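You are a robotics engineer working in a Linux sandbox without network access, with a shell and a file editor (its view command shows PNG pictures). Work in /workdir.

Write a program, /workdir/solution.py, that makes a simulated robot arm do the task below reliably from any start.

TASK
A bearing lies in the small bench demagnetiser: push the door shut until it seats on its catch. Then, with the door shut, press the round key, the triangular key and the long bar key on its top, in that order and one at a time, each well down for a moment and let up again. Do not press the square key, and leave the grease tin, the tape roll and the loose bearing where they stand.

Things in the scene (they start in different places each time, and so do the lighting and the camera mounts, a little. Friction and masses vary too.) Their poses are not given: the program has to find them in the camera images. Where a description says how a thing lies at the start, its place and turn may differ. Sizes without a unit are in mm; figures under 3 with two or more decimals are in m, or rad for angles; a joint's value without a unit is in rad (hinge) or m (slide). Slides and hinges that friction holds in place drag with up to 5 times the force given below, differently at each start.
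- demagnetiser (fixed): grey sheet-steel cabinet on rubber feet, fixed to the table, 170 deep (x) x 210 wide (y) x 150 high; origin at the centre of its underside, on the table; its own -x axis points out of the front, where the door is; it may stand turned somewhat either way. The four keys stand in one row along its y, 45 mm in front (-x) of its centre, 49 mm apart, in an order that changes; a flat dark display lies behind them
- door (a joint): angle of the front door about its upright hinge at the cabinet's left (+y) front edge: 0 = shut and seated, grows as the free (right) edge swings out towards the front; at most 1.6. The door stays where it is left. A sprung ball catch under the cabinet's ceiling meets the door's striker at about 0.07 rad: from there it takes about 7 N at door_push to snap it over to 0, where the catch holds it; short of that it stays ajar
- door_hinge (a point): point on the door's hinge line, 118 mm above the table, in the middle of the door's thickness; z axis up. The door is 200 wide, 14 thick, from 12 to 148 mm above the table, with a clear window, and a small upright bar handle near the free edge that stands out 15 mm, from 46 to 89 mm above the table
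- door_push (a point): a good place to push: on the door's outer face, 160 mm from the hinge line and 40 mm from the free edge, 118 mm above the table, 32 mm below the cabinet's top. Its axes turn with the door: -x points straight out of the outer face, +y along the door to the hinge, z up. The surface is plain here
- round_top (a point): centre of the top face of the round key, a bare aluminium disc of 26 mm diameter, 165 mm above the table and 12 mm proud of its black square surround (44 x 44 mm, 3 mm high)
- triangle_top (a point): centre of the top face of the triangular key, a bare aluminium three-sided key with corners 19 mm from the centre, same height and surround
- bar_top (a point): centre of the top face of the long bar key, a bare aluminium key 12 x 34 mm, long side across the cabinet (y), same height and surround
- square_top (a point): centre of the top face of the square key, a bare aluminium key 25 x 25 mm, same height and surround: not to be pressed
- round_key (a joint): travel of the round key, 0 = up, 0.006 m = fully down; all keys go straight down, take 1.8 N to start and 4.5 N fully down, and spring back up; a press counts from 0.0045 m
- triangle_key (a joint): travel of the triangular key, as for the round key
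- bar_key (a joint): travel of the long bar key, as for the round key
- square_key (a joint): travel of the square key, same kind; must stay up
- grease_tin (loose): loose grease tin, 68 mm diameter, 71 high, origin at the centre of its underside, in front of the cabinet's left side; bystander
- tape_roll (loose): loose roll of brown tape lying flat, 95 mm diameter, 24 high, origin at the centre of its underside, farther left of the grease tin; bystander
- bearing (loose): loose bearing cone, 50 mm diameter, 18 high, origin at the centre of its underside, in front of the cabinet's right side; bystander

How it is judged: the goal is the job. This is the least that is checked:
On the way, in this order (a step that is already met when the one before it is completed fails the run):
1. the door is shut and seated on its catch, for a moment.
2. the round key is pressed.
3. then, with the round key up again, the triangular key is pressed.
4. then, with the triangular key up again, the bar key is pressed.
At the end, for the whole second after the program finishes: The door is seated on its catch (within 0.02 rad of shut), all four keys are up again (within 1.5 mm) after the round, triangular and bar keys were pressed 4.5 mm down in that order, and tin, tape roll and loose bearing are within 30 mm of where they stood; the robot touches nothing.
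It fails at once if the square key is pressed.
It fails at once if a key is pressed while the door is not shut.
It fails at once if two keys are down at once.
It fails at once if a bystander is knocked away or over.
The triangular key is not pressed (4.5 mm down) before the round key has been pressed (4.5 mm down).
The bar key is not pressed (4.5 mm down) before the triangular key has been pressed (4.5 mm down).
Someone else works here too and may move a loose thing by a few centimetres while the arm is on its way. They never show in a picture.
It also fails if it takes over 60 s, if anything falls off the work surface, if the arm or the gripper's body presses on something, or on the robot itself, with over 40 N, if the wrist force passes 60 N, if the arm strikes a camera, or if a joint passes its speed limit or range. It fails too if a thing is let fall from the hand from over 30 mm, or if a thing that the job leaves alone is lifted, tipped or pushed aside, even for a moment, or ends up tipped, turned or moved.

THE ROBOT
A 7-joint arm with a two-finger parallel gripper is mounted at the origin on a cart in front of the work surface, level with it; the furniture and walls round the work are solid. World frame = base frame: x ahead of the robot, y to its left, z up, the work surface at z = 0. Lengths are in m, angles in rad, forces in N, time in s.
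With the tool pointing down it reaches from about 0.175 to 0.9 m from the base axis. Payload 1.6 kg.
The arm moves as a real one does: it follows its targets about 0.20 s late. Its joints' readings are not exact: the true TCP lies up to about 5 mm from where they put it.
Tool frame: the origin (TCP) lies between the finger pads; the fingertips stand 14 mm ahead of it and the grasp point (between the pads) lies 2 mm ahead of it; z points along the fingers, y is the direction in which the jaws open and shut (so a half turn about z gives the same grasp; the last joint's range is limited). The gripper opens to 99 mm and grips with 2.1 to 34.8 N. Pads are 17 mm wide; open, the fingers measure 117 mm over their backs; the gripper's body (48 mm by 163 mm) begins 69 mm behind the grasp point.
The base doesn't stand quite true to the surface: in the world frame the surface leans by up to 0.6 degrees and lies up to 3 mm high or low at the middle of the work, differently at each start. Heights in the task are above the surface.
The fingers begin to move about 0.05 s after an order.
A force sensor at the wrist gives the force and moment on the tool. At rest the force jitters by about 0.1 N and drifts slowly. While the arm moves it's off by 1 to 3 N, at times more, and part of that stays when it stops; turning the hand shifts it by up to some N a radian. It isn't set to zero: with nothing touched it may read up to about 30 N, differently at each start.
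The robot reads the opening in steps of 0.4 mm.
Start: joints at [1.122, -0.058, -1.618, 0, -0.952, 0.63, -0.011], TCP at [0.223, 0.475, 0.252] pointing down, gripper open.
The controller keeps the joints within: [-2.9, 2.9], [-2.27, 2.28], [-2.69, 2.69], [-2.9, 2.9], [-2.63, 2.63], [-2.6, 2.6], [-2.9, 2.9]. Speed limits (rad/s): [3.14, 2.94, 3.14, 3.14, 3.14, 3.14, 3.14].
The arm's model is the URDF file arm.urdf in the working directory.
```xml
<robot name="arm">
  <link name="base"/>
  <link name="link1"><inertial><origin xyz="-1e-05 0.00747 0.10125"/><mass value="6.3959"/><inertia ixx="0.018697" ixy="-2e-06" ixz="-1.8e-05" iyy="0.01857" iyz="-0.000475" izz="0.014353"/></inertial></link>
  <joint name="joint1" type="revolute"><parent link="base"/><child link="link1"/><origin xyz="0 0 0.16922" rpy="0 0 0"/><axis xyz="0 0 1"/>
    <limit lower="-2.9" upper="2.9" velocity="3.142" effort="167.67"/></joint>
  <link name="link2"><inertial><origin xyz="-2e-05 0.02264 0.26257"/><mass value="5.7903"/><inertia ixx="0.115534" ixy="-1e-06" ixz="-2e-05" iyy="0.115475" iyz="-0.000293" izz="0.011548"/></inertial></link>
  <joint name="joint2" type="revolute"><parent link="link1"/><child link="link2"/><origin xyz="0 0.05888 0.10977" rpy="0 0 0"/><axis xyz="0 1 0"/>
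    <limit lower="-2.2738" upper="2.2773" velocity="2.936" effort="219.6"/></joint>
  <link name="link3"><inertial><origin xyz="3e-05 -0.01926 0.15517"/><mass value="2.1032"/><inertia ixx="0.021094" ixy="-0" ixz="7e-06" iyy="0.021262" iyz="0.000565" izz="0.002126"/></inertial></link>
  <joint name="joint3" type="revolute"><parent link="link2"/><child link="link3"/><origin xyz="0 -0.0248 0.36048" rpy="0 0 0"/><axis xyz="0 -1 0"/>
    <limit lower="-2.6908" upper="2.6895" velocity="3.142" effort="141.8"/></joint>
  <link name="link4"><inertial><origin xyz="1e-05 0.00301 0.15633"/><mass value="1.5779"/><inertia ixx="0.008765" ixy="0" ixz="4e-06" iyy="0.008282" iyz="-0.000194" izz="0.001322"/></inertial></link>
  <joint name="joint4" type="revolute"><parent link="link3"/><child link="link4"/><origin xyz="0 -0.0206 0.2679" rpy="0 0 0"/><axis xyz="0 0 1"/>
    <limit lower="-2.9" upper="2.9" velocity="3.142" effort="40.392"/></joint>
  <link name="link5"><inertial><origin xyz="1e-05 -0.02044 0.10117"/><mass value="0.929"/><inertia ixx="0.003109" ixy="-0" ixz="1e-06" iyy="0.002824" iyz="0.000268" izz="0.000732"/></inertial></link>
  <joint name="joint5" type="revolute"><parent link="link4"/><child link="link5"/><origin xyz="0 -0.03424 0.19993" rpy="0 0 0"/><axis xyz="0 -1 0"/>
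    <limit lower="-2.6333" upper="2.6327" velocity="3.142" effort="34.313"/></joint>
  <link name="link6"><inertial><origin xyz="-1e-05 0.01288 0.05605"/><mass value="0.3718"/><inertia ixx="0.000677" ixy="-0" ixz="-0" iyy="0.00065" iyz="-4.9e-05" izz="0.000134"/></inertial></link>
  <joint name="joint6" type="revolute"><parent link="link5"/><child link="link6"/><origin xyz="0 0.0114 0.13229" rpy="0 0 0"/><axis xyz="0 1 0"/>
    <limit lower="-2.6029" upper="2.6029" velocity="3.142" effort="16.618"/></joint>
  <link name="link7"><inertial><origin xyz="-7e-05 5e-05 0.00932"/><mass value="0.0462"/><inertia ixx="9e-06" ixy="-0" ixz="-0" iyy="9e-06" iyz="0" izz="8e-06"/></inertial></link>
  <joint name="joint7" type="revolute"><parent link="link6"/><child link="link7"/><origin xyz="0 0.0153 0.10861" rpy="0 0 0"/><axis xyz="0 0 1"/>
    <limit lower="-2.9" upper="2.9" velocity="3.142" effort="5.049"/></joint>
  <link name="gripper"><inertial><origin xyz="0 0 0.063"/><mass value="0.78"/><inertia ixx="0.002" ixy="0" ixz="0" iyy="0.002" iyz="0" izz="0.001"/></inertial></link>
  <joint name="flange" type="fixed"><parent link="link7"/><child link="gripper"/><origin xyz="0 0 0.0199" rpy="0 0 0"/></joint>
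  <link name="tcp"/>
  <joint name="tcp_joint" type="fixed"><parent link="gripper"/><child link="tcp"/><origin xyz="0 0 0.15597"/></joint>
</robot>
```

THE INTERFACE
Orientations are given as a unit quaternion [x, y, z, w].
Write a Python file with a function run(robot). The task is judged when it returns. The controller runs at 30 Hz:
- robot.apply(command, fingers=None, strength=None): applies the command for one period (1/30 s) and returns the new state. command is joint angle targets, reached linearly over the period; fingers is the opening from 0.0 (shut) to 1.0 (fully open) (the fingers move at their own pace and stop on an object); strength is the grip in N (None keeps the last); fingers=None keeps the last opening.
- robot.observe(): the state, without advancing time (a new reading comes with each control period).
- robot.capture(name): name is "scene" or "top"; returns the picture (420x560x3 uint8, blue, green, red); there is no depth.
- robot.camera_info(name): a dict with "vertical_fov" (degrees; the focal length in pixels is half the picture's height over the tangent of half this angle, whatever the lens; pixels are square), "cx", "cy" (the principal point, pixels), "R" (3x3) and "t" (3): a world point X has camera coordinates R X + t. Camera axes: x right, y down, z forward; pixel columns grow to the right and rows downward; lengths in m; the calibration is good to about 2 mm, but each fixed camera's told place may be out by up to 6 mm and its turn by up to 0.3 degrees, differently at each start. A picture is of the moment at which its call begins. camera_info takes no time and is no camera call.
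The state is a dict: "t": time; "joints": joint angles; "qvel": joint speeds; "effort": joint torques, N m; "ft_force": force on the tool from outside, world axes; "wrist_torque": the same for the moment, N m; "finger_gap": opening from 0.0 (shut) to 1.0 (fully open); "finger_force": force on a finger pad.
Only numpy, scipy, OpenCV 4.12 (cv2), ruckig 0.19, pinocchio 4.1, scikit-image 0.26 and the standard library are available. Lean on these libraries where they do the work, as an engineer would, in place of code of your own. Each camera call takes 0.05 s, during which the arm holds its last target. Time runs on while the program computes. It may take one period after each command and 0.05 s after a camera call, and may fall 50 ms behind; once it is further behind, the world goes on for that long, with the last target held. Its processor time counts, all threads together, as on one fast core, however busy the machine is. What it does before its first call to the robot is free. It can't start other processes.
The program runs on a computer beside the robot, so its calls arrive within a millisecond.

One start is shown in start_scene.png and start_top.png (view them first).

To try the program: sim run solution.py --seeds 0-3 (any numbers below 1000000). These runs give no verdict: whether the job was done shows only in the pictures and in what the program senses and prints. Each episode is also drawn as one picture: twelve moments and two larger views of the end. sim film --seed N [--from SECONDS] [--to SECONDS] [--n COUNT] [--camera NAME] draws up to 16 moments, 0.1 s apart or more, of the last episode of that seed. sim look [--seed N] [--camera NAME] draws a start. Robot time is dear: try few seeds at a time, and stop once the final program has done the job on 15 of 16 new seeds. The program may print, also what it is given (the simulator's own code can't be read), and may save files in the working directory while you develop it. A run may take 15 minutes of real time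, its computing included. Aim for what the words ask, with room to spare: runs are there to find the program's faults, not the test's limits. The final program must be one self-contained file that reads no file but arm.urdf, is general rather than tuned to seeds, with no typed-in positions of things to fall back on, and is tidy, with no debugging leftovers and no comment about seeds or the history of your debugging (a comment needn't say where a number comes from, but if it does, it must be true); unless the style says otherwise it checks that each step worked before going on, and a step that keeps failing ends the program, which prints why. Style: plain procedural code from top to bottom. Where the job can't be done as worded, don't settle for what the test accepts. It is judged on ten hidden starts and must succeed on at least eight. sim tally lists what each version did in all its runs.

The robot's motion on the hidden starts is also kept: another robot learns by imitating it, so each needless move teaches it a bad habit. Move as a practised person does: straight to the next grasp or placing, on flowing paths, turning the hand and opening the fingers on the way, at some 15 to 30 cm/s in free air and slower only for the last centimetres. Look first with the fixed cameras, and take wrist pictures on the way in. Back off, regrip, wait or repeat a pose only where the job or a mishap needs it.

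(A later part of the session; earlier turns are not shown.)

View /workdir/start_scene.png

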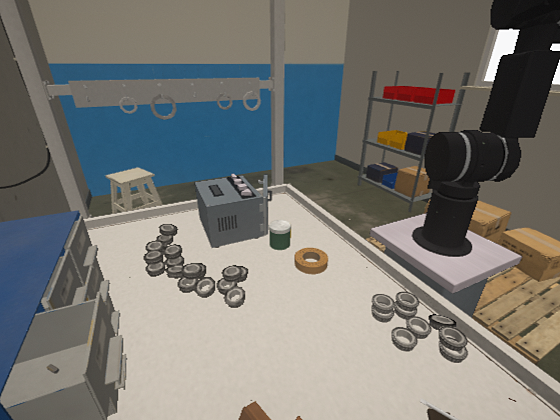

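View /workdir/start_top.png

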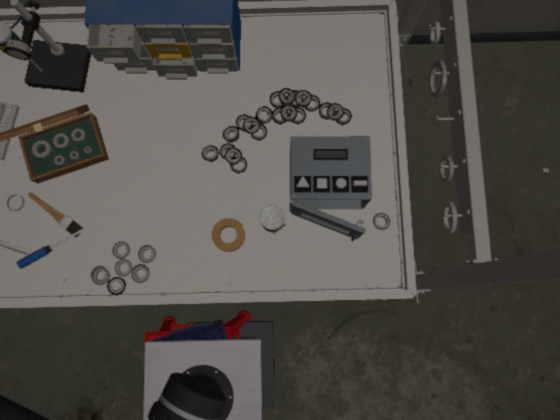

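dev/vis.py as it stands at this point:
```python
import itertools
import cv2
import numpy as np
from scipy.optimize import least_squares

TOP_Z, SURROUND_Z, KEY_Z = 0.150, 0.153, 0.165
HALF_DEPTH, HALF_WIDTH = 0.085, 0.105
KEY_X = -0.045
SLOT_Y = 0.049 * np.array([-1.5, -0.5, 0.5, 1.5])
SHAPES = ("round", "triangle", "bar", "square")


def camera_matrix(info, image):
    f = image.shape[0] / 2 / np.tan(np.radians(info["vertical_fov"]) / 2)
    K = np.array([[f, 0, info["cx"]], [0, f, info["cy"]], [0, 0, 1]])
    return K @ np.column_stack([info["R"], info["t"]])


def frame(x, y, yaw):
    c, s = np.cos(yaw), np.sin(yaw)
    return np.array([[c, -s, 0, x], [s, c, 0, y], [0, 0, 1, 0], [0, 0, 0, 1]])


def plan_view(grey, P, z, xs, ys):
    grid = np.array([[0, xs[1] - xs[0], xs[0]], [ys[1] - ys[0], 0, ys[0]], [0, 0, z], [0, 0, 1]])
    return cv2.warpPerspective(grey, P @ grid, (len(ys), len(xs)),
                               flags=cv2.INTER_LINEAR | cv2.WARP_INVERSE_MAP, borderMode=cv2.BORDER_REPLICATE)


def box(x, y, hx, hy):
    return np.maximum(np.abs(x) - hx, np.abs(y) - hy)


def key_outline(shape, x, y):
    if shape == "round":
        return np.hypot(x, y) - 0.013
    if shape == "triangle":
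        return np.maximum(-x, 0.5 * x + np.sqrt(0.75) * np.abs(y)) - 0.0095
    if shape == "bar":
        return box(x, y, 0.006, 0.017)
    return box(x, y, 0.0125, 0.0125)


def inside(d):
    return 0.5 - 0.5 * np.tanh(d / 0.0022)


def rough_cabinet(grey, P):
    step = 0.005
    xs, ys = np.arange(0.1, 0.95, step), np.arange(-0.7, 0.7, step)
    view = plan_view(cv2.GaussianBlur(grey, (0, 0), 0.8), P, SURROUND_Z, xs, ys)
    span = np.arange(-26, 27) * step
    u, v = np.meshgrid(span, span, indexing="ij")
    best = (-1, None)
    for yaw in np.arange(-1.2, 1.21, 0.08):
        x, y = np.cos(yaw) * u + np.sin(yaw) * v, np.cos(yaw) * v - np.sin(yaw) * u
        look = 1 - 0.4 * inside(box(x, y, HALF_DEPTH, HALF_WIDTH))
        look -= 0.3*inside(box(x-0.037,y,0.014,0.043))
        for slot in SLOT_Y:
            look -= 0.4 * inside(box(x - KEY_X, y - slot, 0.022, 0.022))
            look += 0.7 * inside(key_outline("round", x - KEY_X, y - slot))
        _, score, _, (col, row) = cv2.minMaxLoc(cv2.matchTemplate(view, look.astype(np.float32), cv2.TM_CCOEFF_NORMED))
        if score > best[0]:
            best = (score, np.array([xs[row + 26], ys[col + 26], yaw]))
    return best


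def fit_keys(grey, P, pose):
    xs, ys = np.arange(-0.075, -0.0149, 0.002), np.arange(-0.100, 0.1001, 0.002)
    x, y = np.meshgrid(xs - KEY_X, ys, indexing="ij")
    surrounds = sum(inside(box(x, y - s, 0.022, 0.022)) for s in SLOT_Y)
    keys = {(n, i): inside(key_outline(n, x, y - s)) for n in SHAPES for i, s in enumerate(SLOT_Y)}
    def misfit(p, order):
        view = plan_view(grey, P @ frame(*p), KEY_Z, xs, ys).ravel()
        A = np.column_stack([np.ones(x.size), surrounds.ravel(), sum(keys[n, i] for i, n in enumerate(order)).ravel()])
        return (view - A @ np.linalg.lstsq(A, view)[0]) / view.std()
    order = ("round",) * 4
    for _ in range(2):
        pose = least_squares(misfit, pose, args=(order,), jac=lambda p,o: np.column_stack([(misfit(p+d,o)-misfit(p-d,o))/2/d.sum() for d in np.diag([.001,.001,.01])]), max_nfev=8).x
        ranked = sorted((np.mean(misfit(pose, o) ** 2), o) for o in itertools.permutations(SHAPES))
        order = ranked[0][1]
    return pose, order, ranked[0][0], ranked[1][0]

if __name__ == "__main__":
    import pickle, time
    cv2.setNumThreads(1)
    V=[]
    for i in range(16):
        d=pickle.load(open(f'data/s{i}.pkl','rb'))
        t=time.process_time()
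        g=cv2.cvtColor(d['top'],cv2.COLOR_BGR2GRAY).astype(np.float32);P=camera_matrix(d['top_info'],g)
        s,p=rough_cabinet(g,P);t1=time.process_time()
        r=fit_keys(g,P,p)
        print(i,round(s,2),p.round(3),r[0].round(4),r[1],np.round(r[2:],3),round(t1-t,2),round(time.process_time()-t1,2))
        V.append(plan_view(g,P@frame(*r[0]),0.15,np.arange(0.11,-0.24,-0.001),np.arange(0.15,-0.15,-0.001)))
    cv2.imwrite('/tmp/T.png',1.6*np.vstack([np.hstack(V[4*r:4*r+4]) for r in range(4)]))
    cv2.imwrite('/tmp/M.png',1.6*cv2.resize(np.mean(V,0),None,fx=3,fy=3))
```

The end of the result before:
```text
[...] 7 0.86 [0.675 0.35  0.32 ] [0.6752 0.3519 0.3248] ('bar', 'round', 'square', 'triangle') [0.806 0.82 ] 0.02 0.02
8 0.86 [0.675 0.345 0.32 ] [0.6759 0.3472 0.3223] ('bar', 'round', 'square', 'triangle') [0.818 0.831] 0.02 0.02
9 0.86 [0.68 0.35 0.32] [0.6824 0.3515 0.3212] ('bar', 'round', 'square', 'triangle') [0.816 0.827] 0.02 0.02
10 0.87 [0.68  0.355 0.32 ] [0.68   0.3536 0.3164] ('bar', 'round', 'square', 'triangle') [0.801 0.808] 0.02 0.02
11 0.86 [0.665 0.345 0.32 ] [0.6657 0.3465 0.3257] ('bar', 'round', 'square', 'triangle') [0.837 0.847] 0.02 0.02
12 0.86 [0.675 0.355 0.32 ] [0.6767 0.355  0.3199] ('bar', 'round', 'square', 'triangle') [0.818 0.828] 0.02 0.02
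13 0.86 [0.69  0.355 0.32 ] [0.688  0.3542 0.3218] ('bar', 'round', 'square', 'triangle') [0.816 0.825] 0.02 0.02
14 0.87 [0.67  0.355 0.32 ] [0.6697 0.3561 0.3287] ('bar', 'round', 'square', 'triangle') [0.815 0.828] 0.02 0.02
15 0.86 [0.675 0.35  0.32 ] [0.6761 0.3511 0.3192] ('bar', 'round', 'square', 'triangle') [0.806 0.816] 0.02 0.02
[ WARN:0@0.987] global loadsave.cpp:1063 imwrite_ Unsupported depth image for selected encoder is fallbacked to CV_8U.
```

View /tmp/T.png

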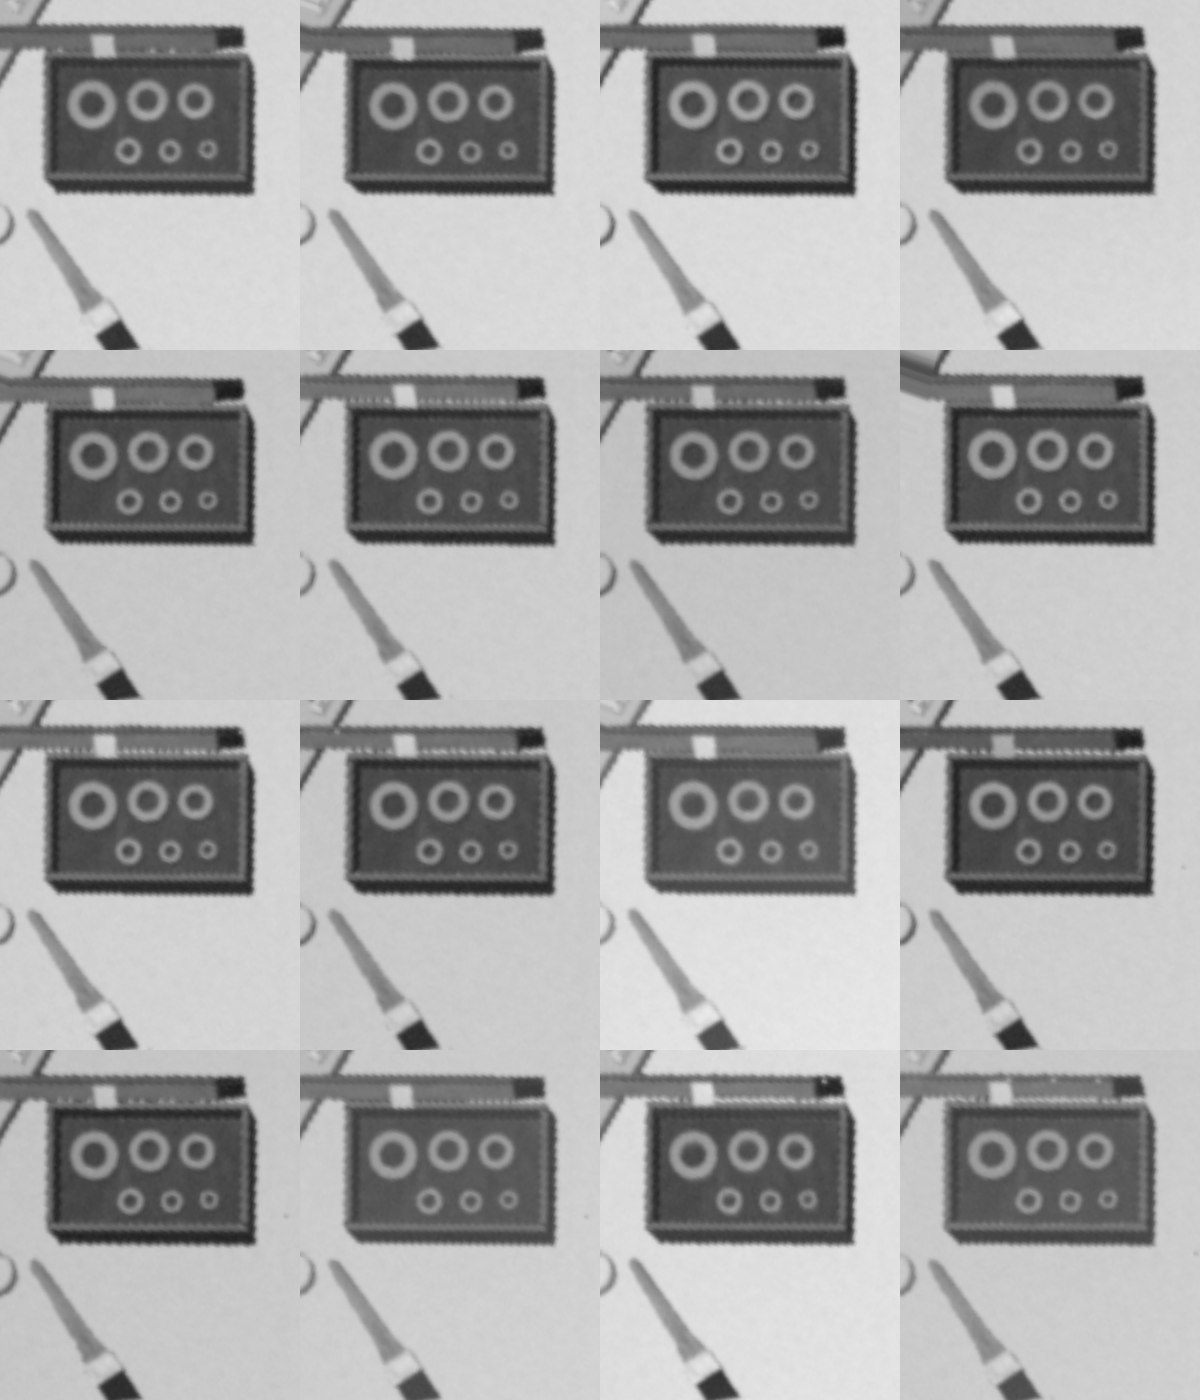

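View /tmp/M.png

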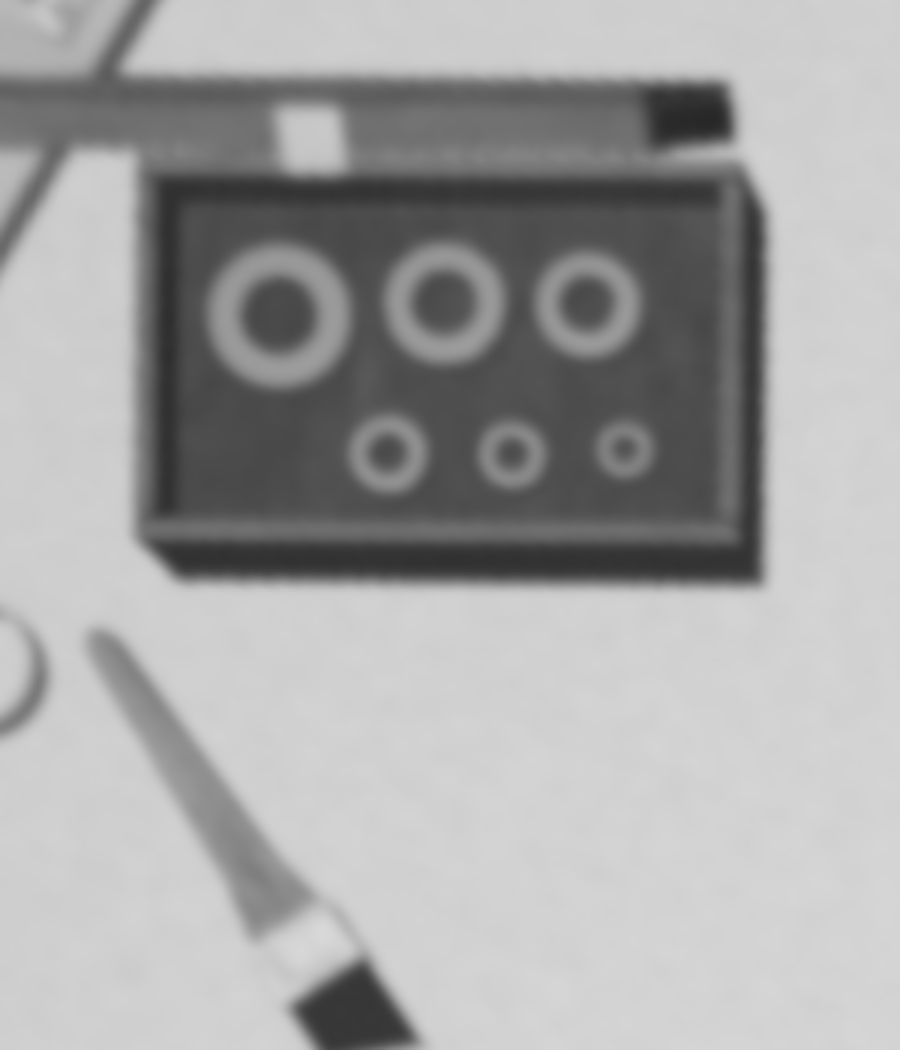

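```bash
cd /workdir; python3 - <<'E'
s=open('dev/vis.py').read()
a=s.index('def rough_cabinet');b=s.index('def fit_keys')
s=s[:a]+'''def detail(image):
    image = image.astype(np.float32)
    return image - cv2.GaussianBlur(image, (0, 0), 3)


def rough_cabinet(grey, P):
    step, half = 0.004, 32
    xs, ys = np.arange(0.1, 0.95, step), np.arange(-0.7, 0.7, step)
    view = detail(plan_view(cv2.GaussianBlur(grey, (0, 0), 0.7), P, KEY_Z, xs, ys))
    span = np.arange(-half, half + 1) * step
    u, v = np.meshgrid(span, span, indexing="ij")
    best = (-1, None)
    for yaw in np.arange(-1.2, 1.21, 0.06):
        x, y = np.cos(yaw) * u + np.sin(yaw) * v, np.cos(yaw) * v - np.sin(yaw) * u
        look = 1 - 0.4 * inside(box(x, y, HALF_DEPTH, HALF_WIDTH))
        for slot in SLOT_Y:
            look -= 0.4 * inside(box(x - KEY_X, y - slot, 0.022, 0.022))
            look += 0.8 * inside(key_outline("round", x - KEY_X, y - slot))
        M=cv2.matchTemplate(view, detail(look), cv2.TM_CCOEFF_NORMED)
        ALL.append(M)
        _, score, _, (col, row) = cv2.minMaxLoc(M)
        if score > best[0]:
            best = (score, np.array([xs[row + half], ys[col + half], yaw]))
    M=np.max(ALL,0);ALL.clear();r,c=np.unravel_index(M.argmax(),M.shape);M[max(r-6,0):r+7,c-6:c+7]=0;print(round(M.max(),2),end=' ')
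    return best
ALL=[]

'''+s[b:]
open('dev/vis.py','w').write(s)
E
OMP_NUM_THREADS=1 python3 dev/vis.py
```

View /tmp/T.png

View /tmp/M.png

```text
0.47 0 0.66 [ 0.58  -0.332 -0.06 ] [ 0.582  -0.3308 -0.0553] ('triangle', 'round', 'bar', 'square') [0.096 0.151] 0.06 0.02
0.41 1 0.62 [ 0.564 -0.288 -0.3  ] [ 0.5641 -0.2858 -0.2833] ('square', 'triangle', 'bar', 'round') [0.086 0.14 ] 0.06 0.02
0.44 2 0.63 [ 0.572 -0.272 -0.3  ] [ 0.5704 -0.272  -0.3159] ('bar', 'triangle', 'round', 'square') [0.09  0.138] 0.06 0.02
0.45 3 0.65 [ 0.5   -0.316 -0.18 ] [ 0.4996 -0.3149 -0.163 ] ('bar', 'round', 'square', 'triangle') [0.066 0.121] 0.05 0.02
0.45 4 0.66 [ 0.54  -0.244 -0.54 ] [ 0.5402 -0.2453 -0.5545] ('square', 'bar', 'round', 'triangle') [0.071 0.125] 0.05 0.02
0.42 5 0.58 [ 0.588 -0.344 -0.18 ] [ 0.589  -0.3431 -0.1935] ('round', 'square', 'triangle', 'bar') [0.093 0.153] 0.05 0.02
0.39 6 0.55 [ 0.608 -0.296 -0.3  ] [ 0.608  -0.2972 -0.3186] ('triangle', 'bar', 'round', 'square') [0.092 0.142] 0.05 0.02
0.44 7 0.63 [ 0.552 -0.34  -0.42 ] [ 0.5549 -0.3395 -0.3953] ('bar', 'triangle', 'square', 'round') [0.081 0.139] 0.05 0.02
0.39 8 0.56 [ 0.628 -0.316 -0.06 ] [ 0.6295 -0.3143 -0.0596] ('bar', 'round', 'square', 'triangle') [0.098 0.156] 0.05 0.02
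0.34 9 0.61 [ 0.6   -0.384 -0.3  ] [ 0.6004 -0.3857 -0.3217] ('round', 'bar', 'triangle', 'square') [0.105 0.165] 0.05 0.02
0.47 10 0.68 [ 0.572 -0.316 -0.24 ] [ 0.5722 -0.3159 -0.2193] ('bar', 'round', 'square', 'triangle') [0.074 0.133] 0.05 0.02
0.48 11 0.64 [ 0.564 -0.28  -0.42 ] [ 0.5635 -0.2816 -0.4404] ('square', 'round', 'triangle', 'bar') [0.109 0.157] 0.05 0.02
0.45 12 0.68 [ 0.512 -0.312 -0.6  ] [ 0.5117 -0.3125 -0.5815] ('round', 'square', 'bar', 'triangle') [0.06 0.12] 0.05 0.02
0.43 13 0.63 [ 0.588 -0.36   0.   ] [ 0.5879 -0.36   -0.0223] ('triangle', 'bar', 'round', 'square') [0.092 0.148] 0.05 0.02
0.38 14 0.55 [ 0.616 -0.308  0.12 ] [ 0.6173 -0.3109  0.0999] ('triangle', 'round', 'square', 'bar') [0.116 0.161] 0.05 0.02
0.37 15 0.55 [ 0.568 -0.24  -0.48 ] [ 0.5698 -0.2406 -0.4536] ('triangle', 'bar', 'square', 'round') [0.068 0.13 ] 0.05 0.02
[ WARN:0@1.420] global loadsave.cpp:1063 imwrite_ Unsupported depth image for selected encoder is fallbacked to CV_8U.
```

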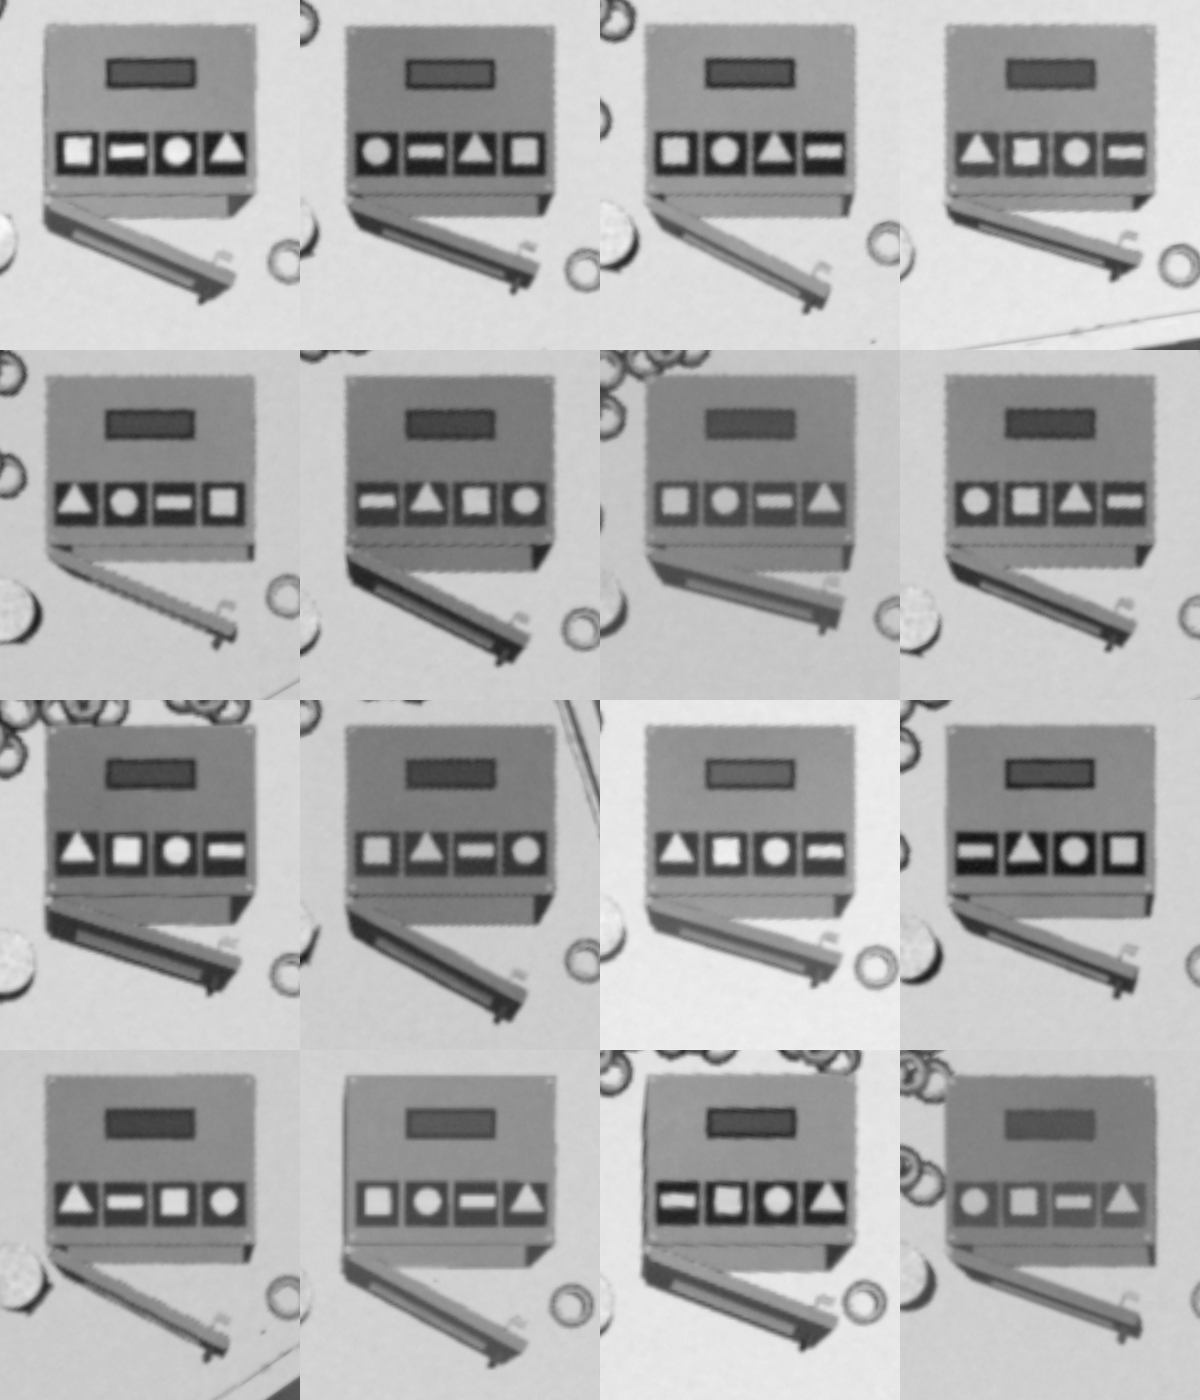

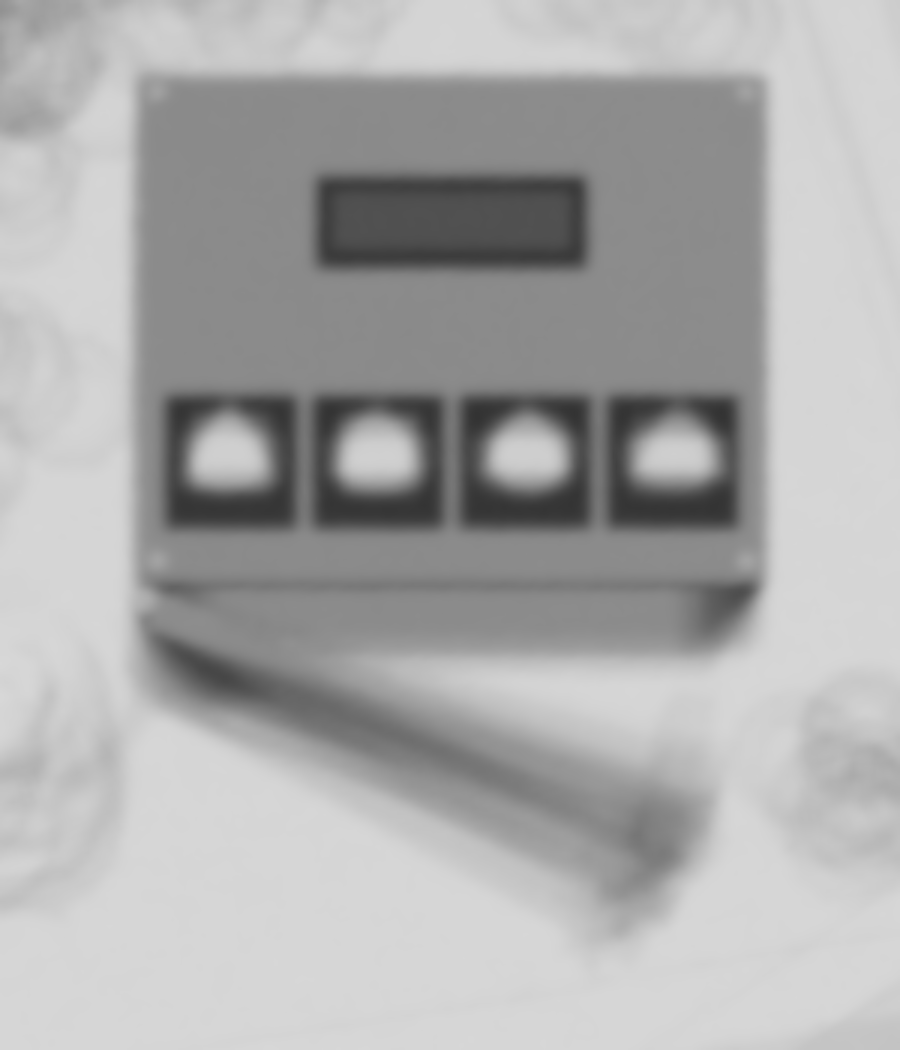

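```bash
cd /workdir; cat > solution.py <<'E'
"""Shut the demagnetiser's door, then press its round, triangular and bar keys.

The top camera gives the cabinet's pose, the order of the keys and the door's angle.
The shut fingertips do all the pushing, and the wrist force tells when a push is home.
"""
import itertools

import cv2
import numpy as np
import pinocchio as pin
from scipy.interpolate import BPoly
from scipy.optimize import least_squares

# The cabinet, in its own frame.
HALF_DEPTH, HALF_WIDTH, TOP_Z = 0.085, 0.105, 0.150
DISPLAY_X, DISPLAY_HALF = 0.036, (0.015, 0.045)
SURROUND_Z, SURROUND_HALF = 0.153, 0.022
KEY_X, KEY_Z, KEY_TRAVEL = -0.045, 0.165, 0.006
SLOT_Y = 0.049 * np.array([-1.5, -0.5, 0.5, 1.5])
SHAPES = ("round", "triangle", "bar", "square")
HINGE = (-0.093, 0.100)
DOOR_WIDTH, DOOR_HALF_THICK, DOOR_Z = 0.200, 0.007, (0.012, 0.148)
PUSH_RADIUS, PUSH_Z = 0.160, 0.118

# The arm.
DT = 1 / 30
TIP_AHEAD, TIP_HALF_WIDTH = 0.014, 0.0085
DOOR_TILT = 0.3
TRAVEL_SPEED, SWING_SPEED, FEEL_SPEED = 0.28, 0.08, 0.012
ACCELERATION = 0.6
UP = np.array([0.0, 0.0, 1.0])

cv2.setNumThreads(1)
MODEL = pin.buildModelFromUrdf("arm.urdf")
DATA = MODEL.createData()
TCP = MODEL.getFrameId("tcp")
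LOG=[]

class Failure(Exception):
    """A step did not work; the message says why."""


# ---------------------------------------------------------------- seeing

def placed(x, y, yaw):
    """A frame standing on the table."""
    return pin.SE3(pin.rpy.rpyToMatrix(0, 0, yaw), np.array([x, y, 0.0]))


def door_frame(angle):
    """The door's frame in the cabinet's: origin under the hinge, -x out of the outer face."""
    return placed(*HINGE, -angle)


def take_picture(robot, name):
    """A grey picture and its 3x4 projection matrix."""
    grey = cv2.cvtColor(robot.capture(name), cv2.COLOR_BGR2GRAY).astype(np.float32)
    info = robot.camera_info(name)
    f = grey.shape[0] / 2 / np.tan(np.radians(info["vertical_fov"]) / 2)
    K = np.array([[f, 0, info["cx"]], [0, f, info["cy"]], [0, 0, 1]])
    return grey, K @ np.column_stack([info["R"], info["t"]])


def project(P, points):
    return cv2.perspectiveTransform(np.array([points], float), P)[0]


def on_plane(P, pixels, z):
    """The x and y at which the pixels' rays meet the level plane at height z."""
    H = np.column_stack([P[:, 0], P[:, 1], P[:, 2] * z + P[:, 3]])
    return project(np.linalg.inv(H), pixels).T


def silhouette(P, shape, xs, ys, zs):
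    """The mask of the pixels that a box covers."""
    corners = project(P, list(itertools.product(xs, ys, zs)))
    hull = cv2.convexHull(np.round(corners * 16).astype(np.int32))
    return cv2.fillConvexPoly(np.zeros(shape, np.uint8), hull, 1, shift=4) > 0


def blurred(distance):
    """How much of a pixel an outline covers, from the signed distance to it."""
    return 0.5 - 0.5 * np.tanh(distance / 0.0022)


def rectangle(x, y, half_x, half_y):
    return blurred(np.maximum(np.abs(x) - half_x, np.abs(y) - half_y))


def key_face(shape, x, y):
    if shape == "round":
        return blurred(np.hypot(x, y) - 0.013)
    if shape == "triangle":
        return blurred(np.maximum(-x, 0.5 * x + np.sqrt(0.75) * np.abs(y)) - 0.0095)
    if shape == "bar":
        return rectangle(x, y, 0.006, 0.017)
    return rectangle(x, y, 0.0125, 0.0125)


def surrounds(x, y):
    return sum(rectangle(x - KEY_X, y - slot, SURROUND_HALF, SURROUND_HALF) for slot in SLOT_Y)


def fine_detail(image):
    image = image.astype(np.float32)
    return image - cv2.GaussianBlur(image, (0, 0), 3)


def search_cabinet(grey, P):
    """The rough (x, y, yaw) of the cabinet: its top's pattern matched over a plan of the table."""
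    step, half, x0, y0 = 0.004, 32, 0.1, -0.7
    grid = np.array([[0, step, x0], [step, 0, y0], [0, 0, KEY_Z], [0, 0, 1]])
    plan = cv2.warpPerspective(cv2.GaussianBlur(grey, (0, 0), 0.7), P @ grid, (350, 215),
                               flags=cv2.INTER_LINEAR | cv2.WARP_INVERSE_MAP,
                               borderMode=cv2.BORDER_REPLICATE)
    plan = fine_detail(plan)
    u, v = step * np.mgrid[-half:half + 1, -half:half + 1]
    matches = []
    for yaw in np.linspace(-1.2, 1.2, 41):
        x, y = np.cos(yaw) * u + np.sin(yaw) * v, np.cos(yaw) * v - np.sin(yaw) * u
        pattern = (0.8 * sum(key_face("round", x - KEY_X, y - slot) for slot in SLOT_Y)
                   - 0.4 * surrounds(x, y)
                   - 0.3 * rectangle(x - DISPLAY_X, y, *DISPLAY_HALF)
                   - 0.4 * rectangle(x, y, HALF_DEPTH, HALF_WIDTH))
        scores = cv2.matchTemplate(plan, fine_detail(pattern), cv2.TM_CCOEFF_NORMED)
        _, score, _, (col, row) = cv2.minMaxLoc(scores)
        matches.append((score, x0 + (row + half) * step, y0 + (col + half) * step, yaw))
    return np.array(max(matches)[1:])


def fit_keys(grey, P, pose):
    """Refine the pose on the key row; also the keys' order, its misfit and the next best order's."""
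    row = silhouette(P @ placed(*pose).homogeneous, grey.shape,
                     (KEY_X - 0.028, KEY_X + 0.028), (-0.098, 0.098), (SURROUND_Z,))
    pixels, seen = np.argwhere(row)[:, ::-1], grey[row]

    def misfit(pose, order):
        local = P @ placed(*pose).homogeneous
        x, y = on_plane(local, pixels, KEY_Z)
        keys = sum(key_face(shape, x - KEY_X, y - slot) for shape, slot in zip(order, SLOT_Y))
        black = surrounds(*on_plane(local, pixels, SURROUND_Z)) * (1 - keys)
        layers = np.column_stack([np.ones(len(seen)), black, keys])
        return (seen - layers @ np.linalg.lstsq(layers, seen)[0]) / seen.std()

    order = ("round",) * 4
    for _ in range(2):
        pose = least_squares(misfit, pose, args=(order,), x_scale=(1, 1, 10), max_nfev=10).x
        ranked = sorted((np.mean(misfit(pose, o) ** 2), o) for o in itertools.permutations(SHAPES))
        order = ranked[0][1]
    return pose, order, ranked[0][0], ranked[1][0]


def find_door(grey, P, cabinet):
    """The door's angle: the one whose silhouette best covers what is darker than the table."""
    local = P @ cabinet.homogeneous
    body = silhouette(local, grey.shape, (-HALF_DEPTH, HALF_DEPTH), (-HALF_WIDTH, HALF_WIDTH), (0.008, TOP_Z))
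    front = silhouette(local, grey.shape, (-0.3, -HALF_DEPTH), (-0.11, 0.13), DOOR_Z) & ~body
    table, steel = np.median(grey[front]), np.median(grey[body])
    darkness = 2 * np.clip((table - grey) / (table - steel), 0, 1) - 1
    darkness[~front] = 0
    angles = np.arange(0, 1.6, 0.01)
    scores = [darkness[silhouette(local @ door_frame(a).homogeneous, grey.shape,
                                  (-DOOR_HALF_THICK, DOOR_HALF_THICK), (-DOOR_WIDTH, 0), DOOR_Z)].sum()
              for a in angles]
    return angles[np.argmax(scores)]


def survey(robot):
    """The cabinet's frame, each key's y in it, and the door's angle."""
    for _ in range(3):
        grey, P = take_picture(robot, "top")
        pose, order, misfit, next_misfit = fit_keys(grey, P, search_cabinet(grey, P))
        print(pose.round(4),order,round(misfit,3),round(next_misfit,3))
        if misfit < 0.3 and next_misfit > 1.15 * misfit:
            cabinet = placed(*pose)
            return cabinet, dict(zip(order, SLOT_Y)), find_door(grey, P, cabinet)
    raise Failure("the top camera does not show the four keys clearly")


# ---------------------------------------------------------------- moving

def tip_pose(joints):
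    """The frame at the tips of the shut fingers."""
    pin.framesForwardKinematics(MODEL, DATA, joints)
    return DATA.oMf[TCP] * pin.SE3(np.eye(3), TIP_AHEAD * UP)


def command(robot, arm, tip, rotation):
    """Send the fingertips to a pose for one period and return the new state."""
    q = arm["joints"]
    goal = pin.SE3(rotation, tip - TIP_AHEAD * rotation[:, 2])
    for _ in range(3):
        pin.framesForwardKinematics(MODEL, DATA, q)
        error = pin.log(DATA.oMf[TCP].actInv(goal)).vector
        J = pin.computeFrameJacobian(MODEL, DATA, q, TCP, pin.LOCAL)
        q = q + J.T @ np.linalg.solve(J @ J.T + 1e-5 * np.eye(6), error)
    if np.any(np.abs(q - arm["joints"]) > 0.8 * MODEL.velocityLimit * DT) or np.any(np.abs(q) > MODEL.upperPositionLimit - 0.05):
        raise Failure("the path is beyond the arm's reach")
    arm.update(joints=q, tip=tip, rotation=rotation)
    s= robot.apply(q, fingers=0.0)
    LOG.append(np.r_[s['t'],tip,tip_pose(s['joints']).translation,s['ft_force'],s['finger_gap'],q,s['joints']])
    return s


def curve(*controls):
    """Points along a Bezier curve."""
    return BPoly(np.array(controls)[:, None], [0, 1])(np.linspace(0, 1, 120))


def timed(points, limits, end_speed):
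    """The (fractional) index of the point to be at in each period, from rest to end_speed."""
    steps = np.linalg.norm(np.diff(points, axis=0), axis=1)
    headings = np.diff(points, axis=0) / steps[:, None]
    bend = np.linalg.norm(np.diff(headings, axis=0), axis=1) / steps[1:]
    speed = np.minimum(limits, np.r_[0, np.sqrt(2*ACCELERATION / (bend + 1e-6)), end_speed])
    for i, step in enumerate(steps):
        speed[i + 1] = min(speed[i + 1], np.sqrt(speed[i] ** 2 + 2 * ACCELERATION * step))
    for i, step in reversed(list(enumerate(steps))):
        speed[i] = min(speed[i], np.sqrt(speed[i + 1] ** 2 + 2 * ACCELERATION * step))
    times = np.r_[0, np.cumsum(2 * steps / (speed[:-1] + speed[1:]))]
    ticks = np.linspace(0, times[-1], int(np.ceil(times[-1] / DT)) + 1)[1:]
    return np.interp(ticks, times, np.arange(len(points)))


def follow(robot, arm, points, limits, rotation, end_speed, turn_share=1.0):
    start = arm["rotation"]
    turn = pin.log3(start.T @ rotation)
    idx=timed(points, limits, end_speed)
    for k,i in enumerate(idx):
        u = min((k+1) / (turn_share*len(idx)), 1)
        tip = np.array([np.interp(i, np.arange(len(points)), axis) for axis in points.T])
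        command(robot, arm, tip, start @ pin.exp3(turn * u * u * (3 - 2 * u)))


def feel(robot, arm, direction, force, reach):
    base=np.mean([l[7:10] for l in LOG[-2:]],0)
    for _ in range(int(reach/FEEL_SPEED/DT)):
        s=command(robot,arm,arm['tip']+direction*FEEL_SPEED*DT,arm['rotation'])
        if -(s['ft_force']-base)@direction>force: break
    else: print('no contact')
    for _ in range(15): command(robot,arm,arm['tip'],arm['rotation'])


def hand(cabinet, tilt):
    return cabinet.rotation @ pin.rpy.rpyToMatrix(0, np.pi - tilt, 0)


def run(robot):
    import pickle
    cabinet, key_y, angle = survey(robot)
    s=robot.observe();print(angle,s['t'])
    q = s["joints"]
    pose = tip_pose(q);print(pose)
    arm = dict(joints=q, tip=pose.translation, rotation=pose.rotation)
    pics=[]
    try:
        push=lambda a: cabinet.act(door_frame(a).act(np.array([-DOOR_HALF_THICK - TIP_HALF_WIDTH, -PUSH_RADIUS, PUSH_Z])))
        arc = np.array([push(a) for a in np.linspace(angle + 0.15, 0.17, 40)])
        out = (arc[0] - arc[1]) / np.linalg.norm(arc[0] - arc[1])
        way = curve(arm["tip"], arc[0] + 0.15 * out, arc[0])
        follow(robot, arm, np.vstack([way, arc[1:]]), np.r_[np.full(120, TRAVEL_SPEED), np.full(39, SWING_SPEED)], hand(cabinet, DOOR_TILT), FEEL_SPEED, 0.8)
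        inward=cabinet.rotation[:,0]
        feel(robot,arm,inward,14,0.05)
        print('door offset',cabinet.actInv(LOG[-1][4:7])-cabinet.actInv(push(0)))
        pics.append([robot.capture(n) for n in('top','scene')])
        for n,shape in enumerate(SHAPES[:3]):
            key=cabinet.act(np.array([KEY_X,key_y[shape],KEY_Z+0.012]))
            p=arm['tip']
            if n==0: way=curve(p,p-0.03*inward+0.01*UP,p-0.03*inward+0.12*UP,key+0.05*UP,key)
            else: way=curve(p,p+0.05*UP,key+0.03*UP,key)
            follow(robot,arm,way,TRAVEL_SPEED,hand(cabinet,0),FEEL_SPEED,0.8)
            feel(robot,arm,-UP,8,0.03)
            pics.append([robot.capture(n) for n in('top','scene')])
        follow(robot,arm,curve(arm['tip'],arm['tip']+0.06*UP),TRAVEL_SPEED,hand(cabinet,0),0)
        for _ in range(10): command(robot,arm,arm['tip'],arm['rotation'])
        pics.append([robot.capture(n) for n in('top','scene')])
    finally:
        pickle.dump((np.array(LOG),cabinet.homogeneous,pics),open('data/log_%d.pkl'%round(cabinet.translation[0]*1000),'wb'))
E
cat > dev/off.py <<'E'
import sys,pickle,time,numpy as np,cv2
sys.path.insert(0,'.')
import solution as S
class R:
    def __init__(s,d):s.d=d
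    def capture(s,n):return s.d[n]
    def camera_info(s,n):return s.d[n+'_info']
V=[]
for i in range(16):
    d=pickle.load(open(f'data/s{i}.pkl','rb'));t=time.process_time()
    c,k,a=S.survey(R(d));print(i,a,round(time.process_time()-t,2))
    g,P=S.take_picture(R(d),'top');L=P@c.homogeneous
    o=S.project(L,[[-.06,0,.15]])[0].astype(int)-60
    im=cv2.resize(d['top'][o[1]:o[1]+120,o[0]:o[0]+120],None,fx=4,fy=4,interpolation=cv2.INTER_CUBIC)
    pts=S.project(L@S.door_frame(a).homogeneous,[[-.007,0,.148],[.007,0,.148],[.007,-.2,.148],[-.007,-.2,.148]])
    cv2.polylines(im,[np.round((pts-o+.5)*4-.5).astype(np.int32)],True,(0,0,255))
    V.append(im)
cv2.imwrite('/tmp/T.png',np.vstack([np.hstack(V[4*r:4*r+4]) for r in range(4)]))
print(S.tip_pose(d['state']['joints']))
E
OMP_NUM_THREADS=1 python3 dev/off.py
```

View /tmp/T.png

```text
[ 0.583  -0.3313 -0.055 ] ('triangle', 'round', 'bar', 'square') 0.033 0.096
0 0.4 0.11
[ 0.5649 -0.2861 -0.2829] ('square', 'triangle', 'bar', 'round') 0.022 0.083
1 0.35000000000000003 0.1
[ 0.5715 -0.2722 -0.3173] ('bar', 'triangle', 'round', 'square') 0.025 0.082
2 0.47000000000000003 0.1
[ 0.5002 -0.3152 -0.1631] ('bar', 'round', 'square', 'triangle') 0.023 0.087
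3 0.29 0.1
[ 0.541  -0.2454 -0.5553] ('square', 'bar', 'round', 'triangle') 0.023 0.086
4 0.41000000000000003 0.1
[ 0.5896 -0.3433 -0.1919] ('round', 'square', 'triangle', 'bar') 0.022 0.091
5 0.47000000000000003 0.1
[ 0.6088 -0.2974 -0.3191] ('triangle', 'bar', 'round', 'square') 0.022 0.08
6 0.26 0.1
[ 0.5556 -0.3399 -0.3968] ('bar', 'triangle', 'square', 'round') 0.021 0.087
7 0.39 0.1
[ 0.6301 -0.3145 -0.0605] ('bar', 'round', 'square', 'triangle') 0.03 0.095
8 0.31 0.1
[ 0.6012 -0.3861 -0.3211] ('round', 'bar', 'triangle', 'square') 0.021 0.088
9 0.5 0.1
[ 0.573  -0.3162 -0.2199] ('bar', 'round', 'square', 'triangle') 0.023 0.09
10 0.3 0.1
[ 0.5646 -0.2819 -0.4389] ('square', 'round', 'triangle', 'bar') 0.032 0.09
11 0.36 0.1
[ 0.5123 -0.3127 -0.5806] ('round', 'square', 'bar', 'triangle') 0.019 0.087
12 0.47000000000000003 0.1
[ 0.5887 -0.3605 -0.0227] ('triangle', 'bar', 'round', 'square') 0.027 0.091
13 0.5 0.1
[ 0.6186 -0.3113  0.1014] ('triangle', 'round', 'square', 'bar') 0.032 0.087
14 0.36 0.1
[ 0.5704 -0.2406 -0.4552] ('triangle', 'bar', 'square', 'round') 0.025 0.093
15 0.35000000000000003 0.1
  R =
   -0.423947    -0.905687 -0.000517212
   -0.905686     0.423947 -0.000925095
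  0.00105712  7.62406e-05    -0.999999
  p =  0.22236 0.475122  0.23803
```

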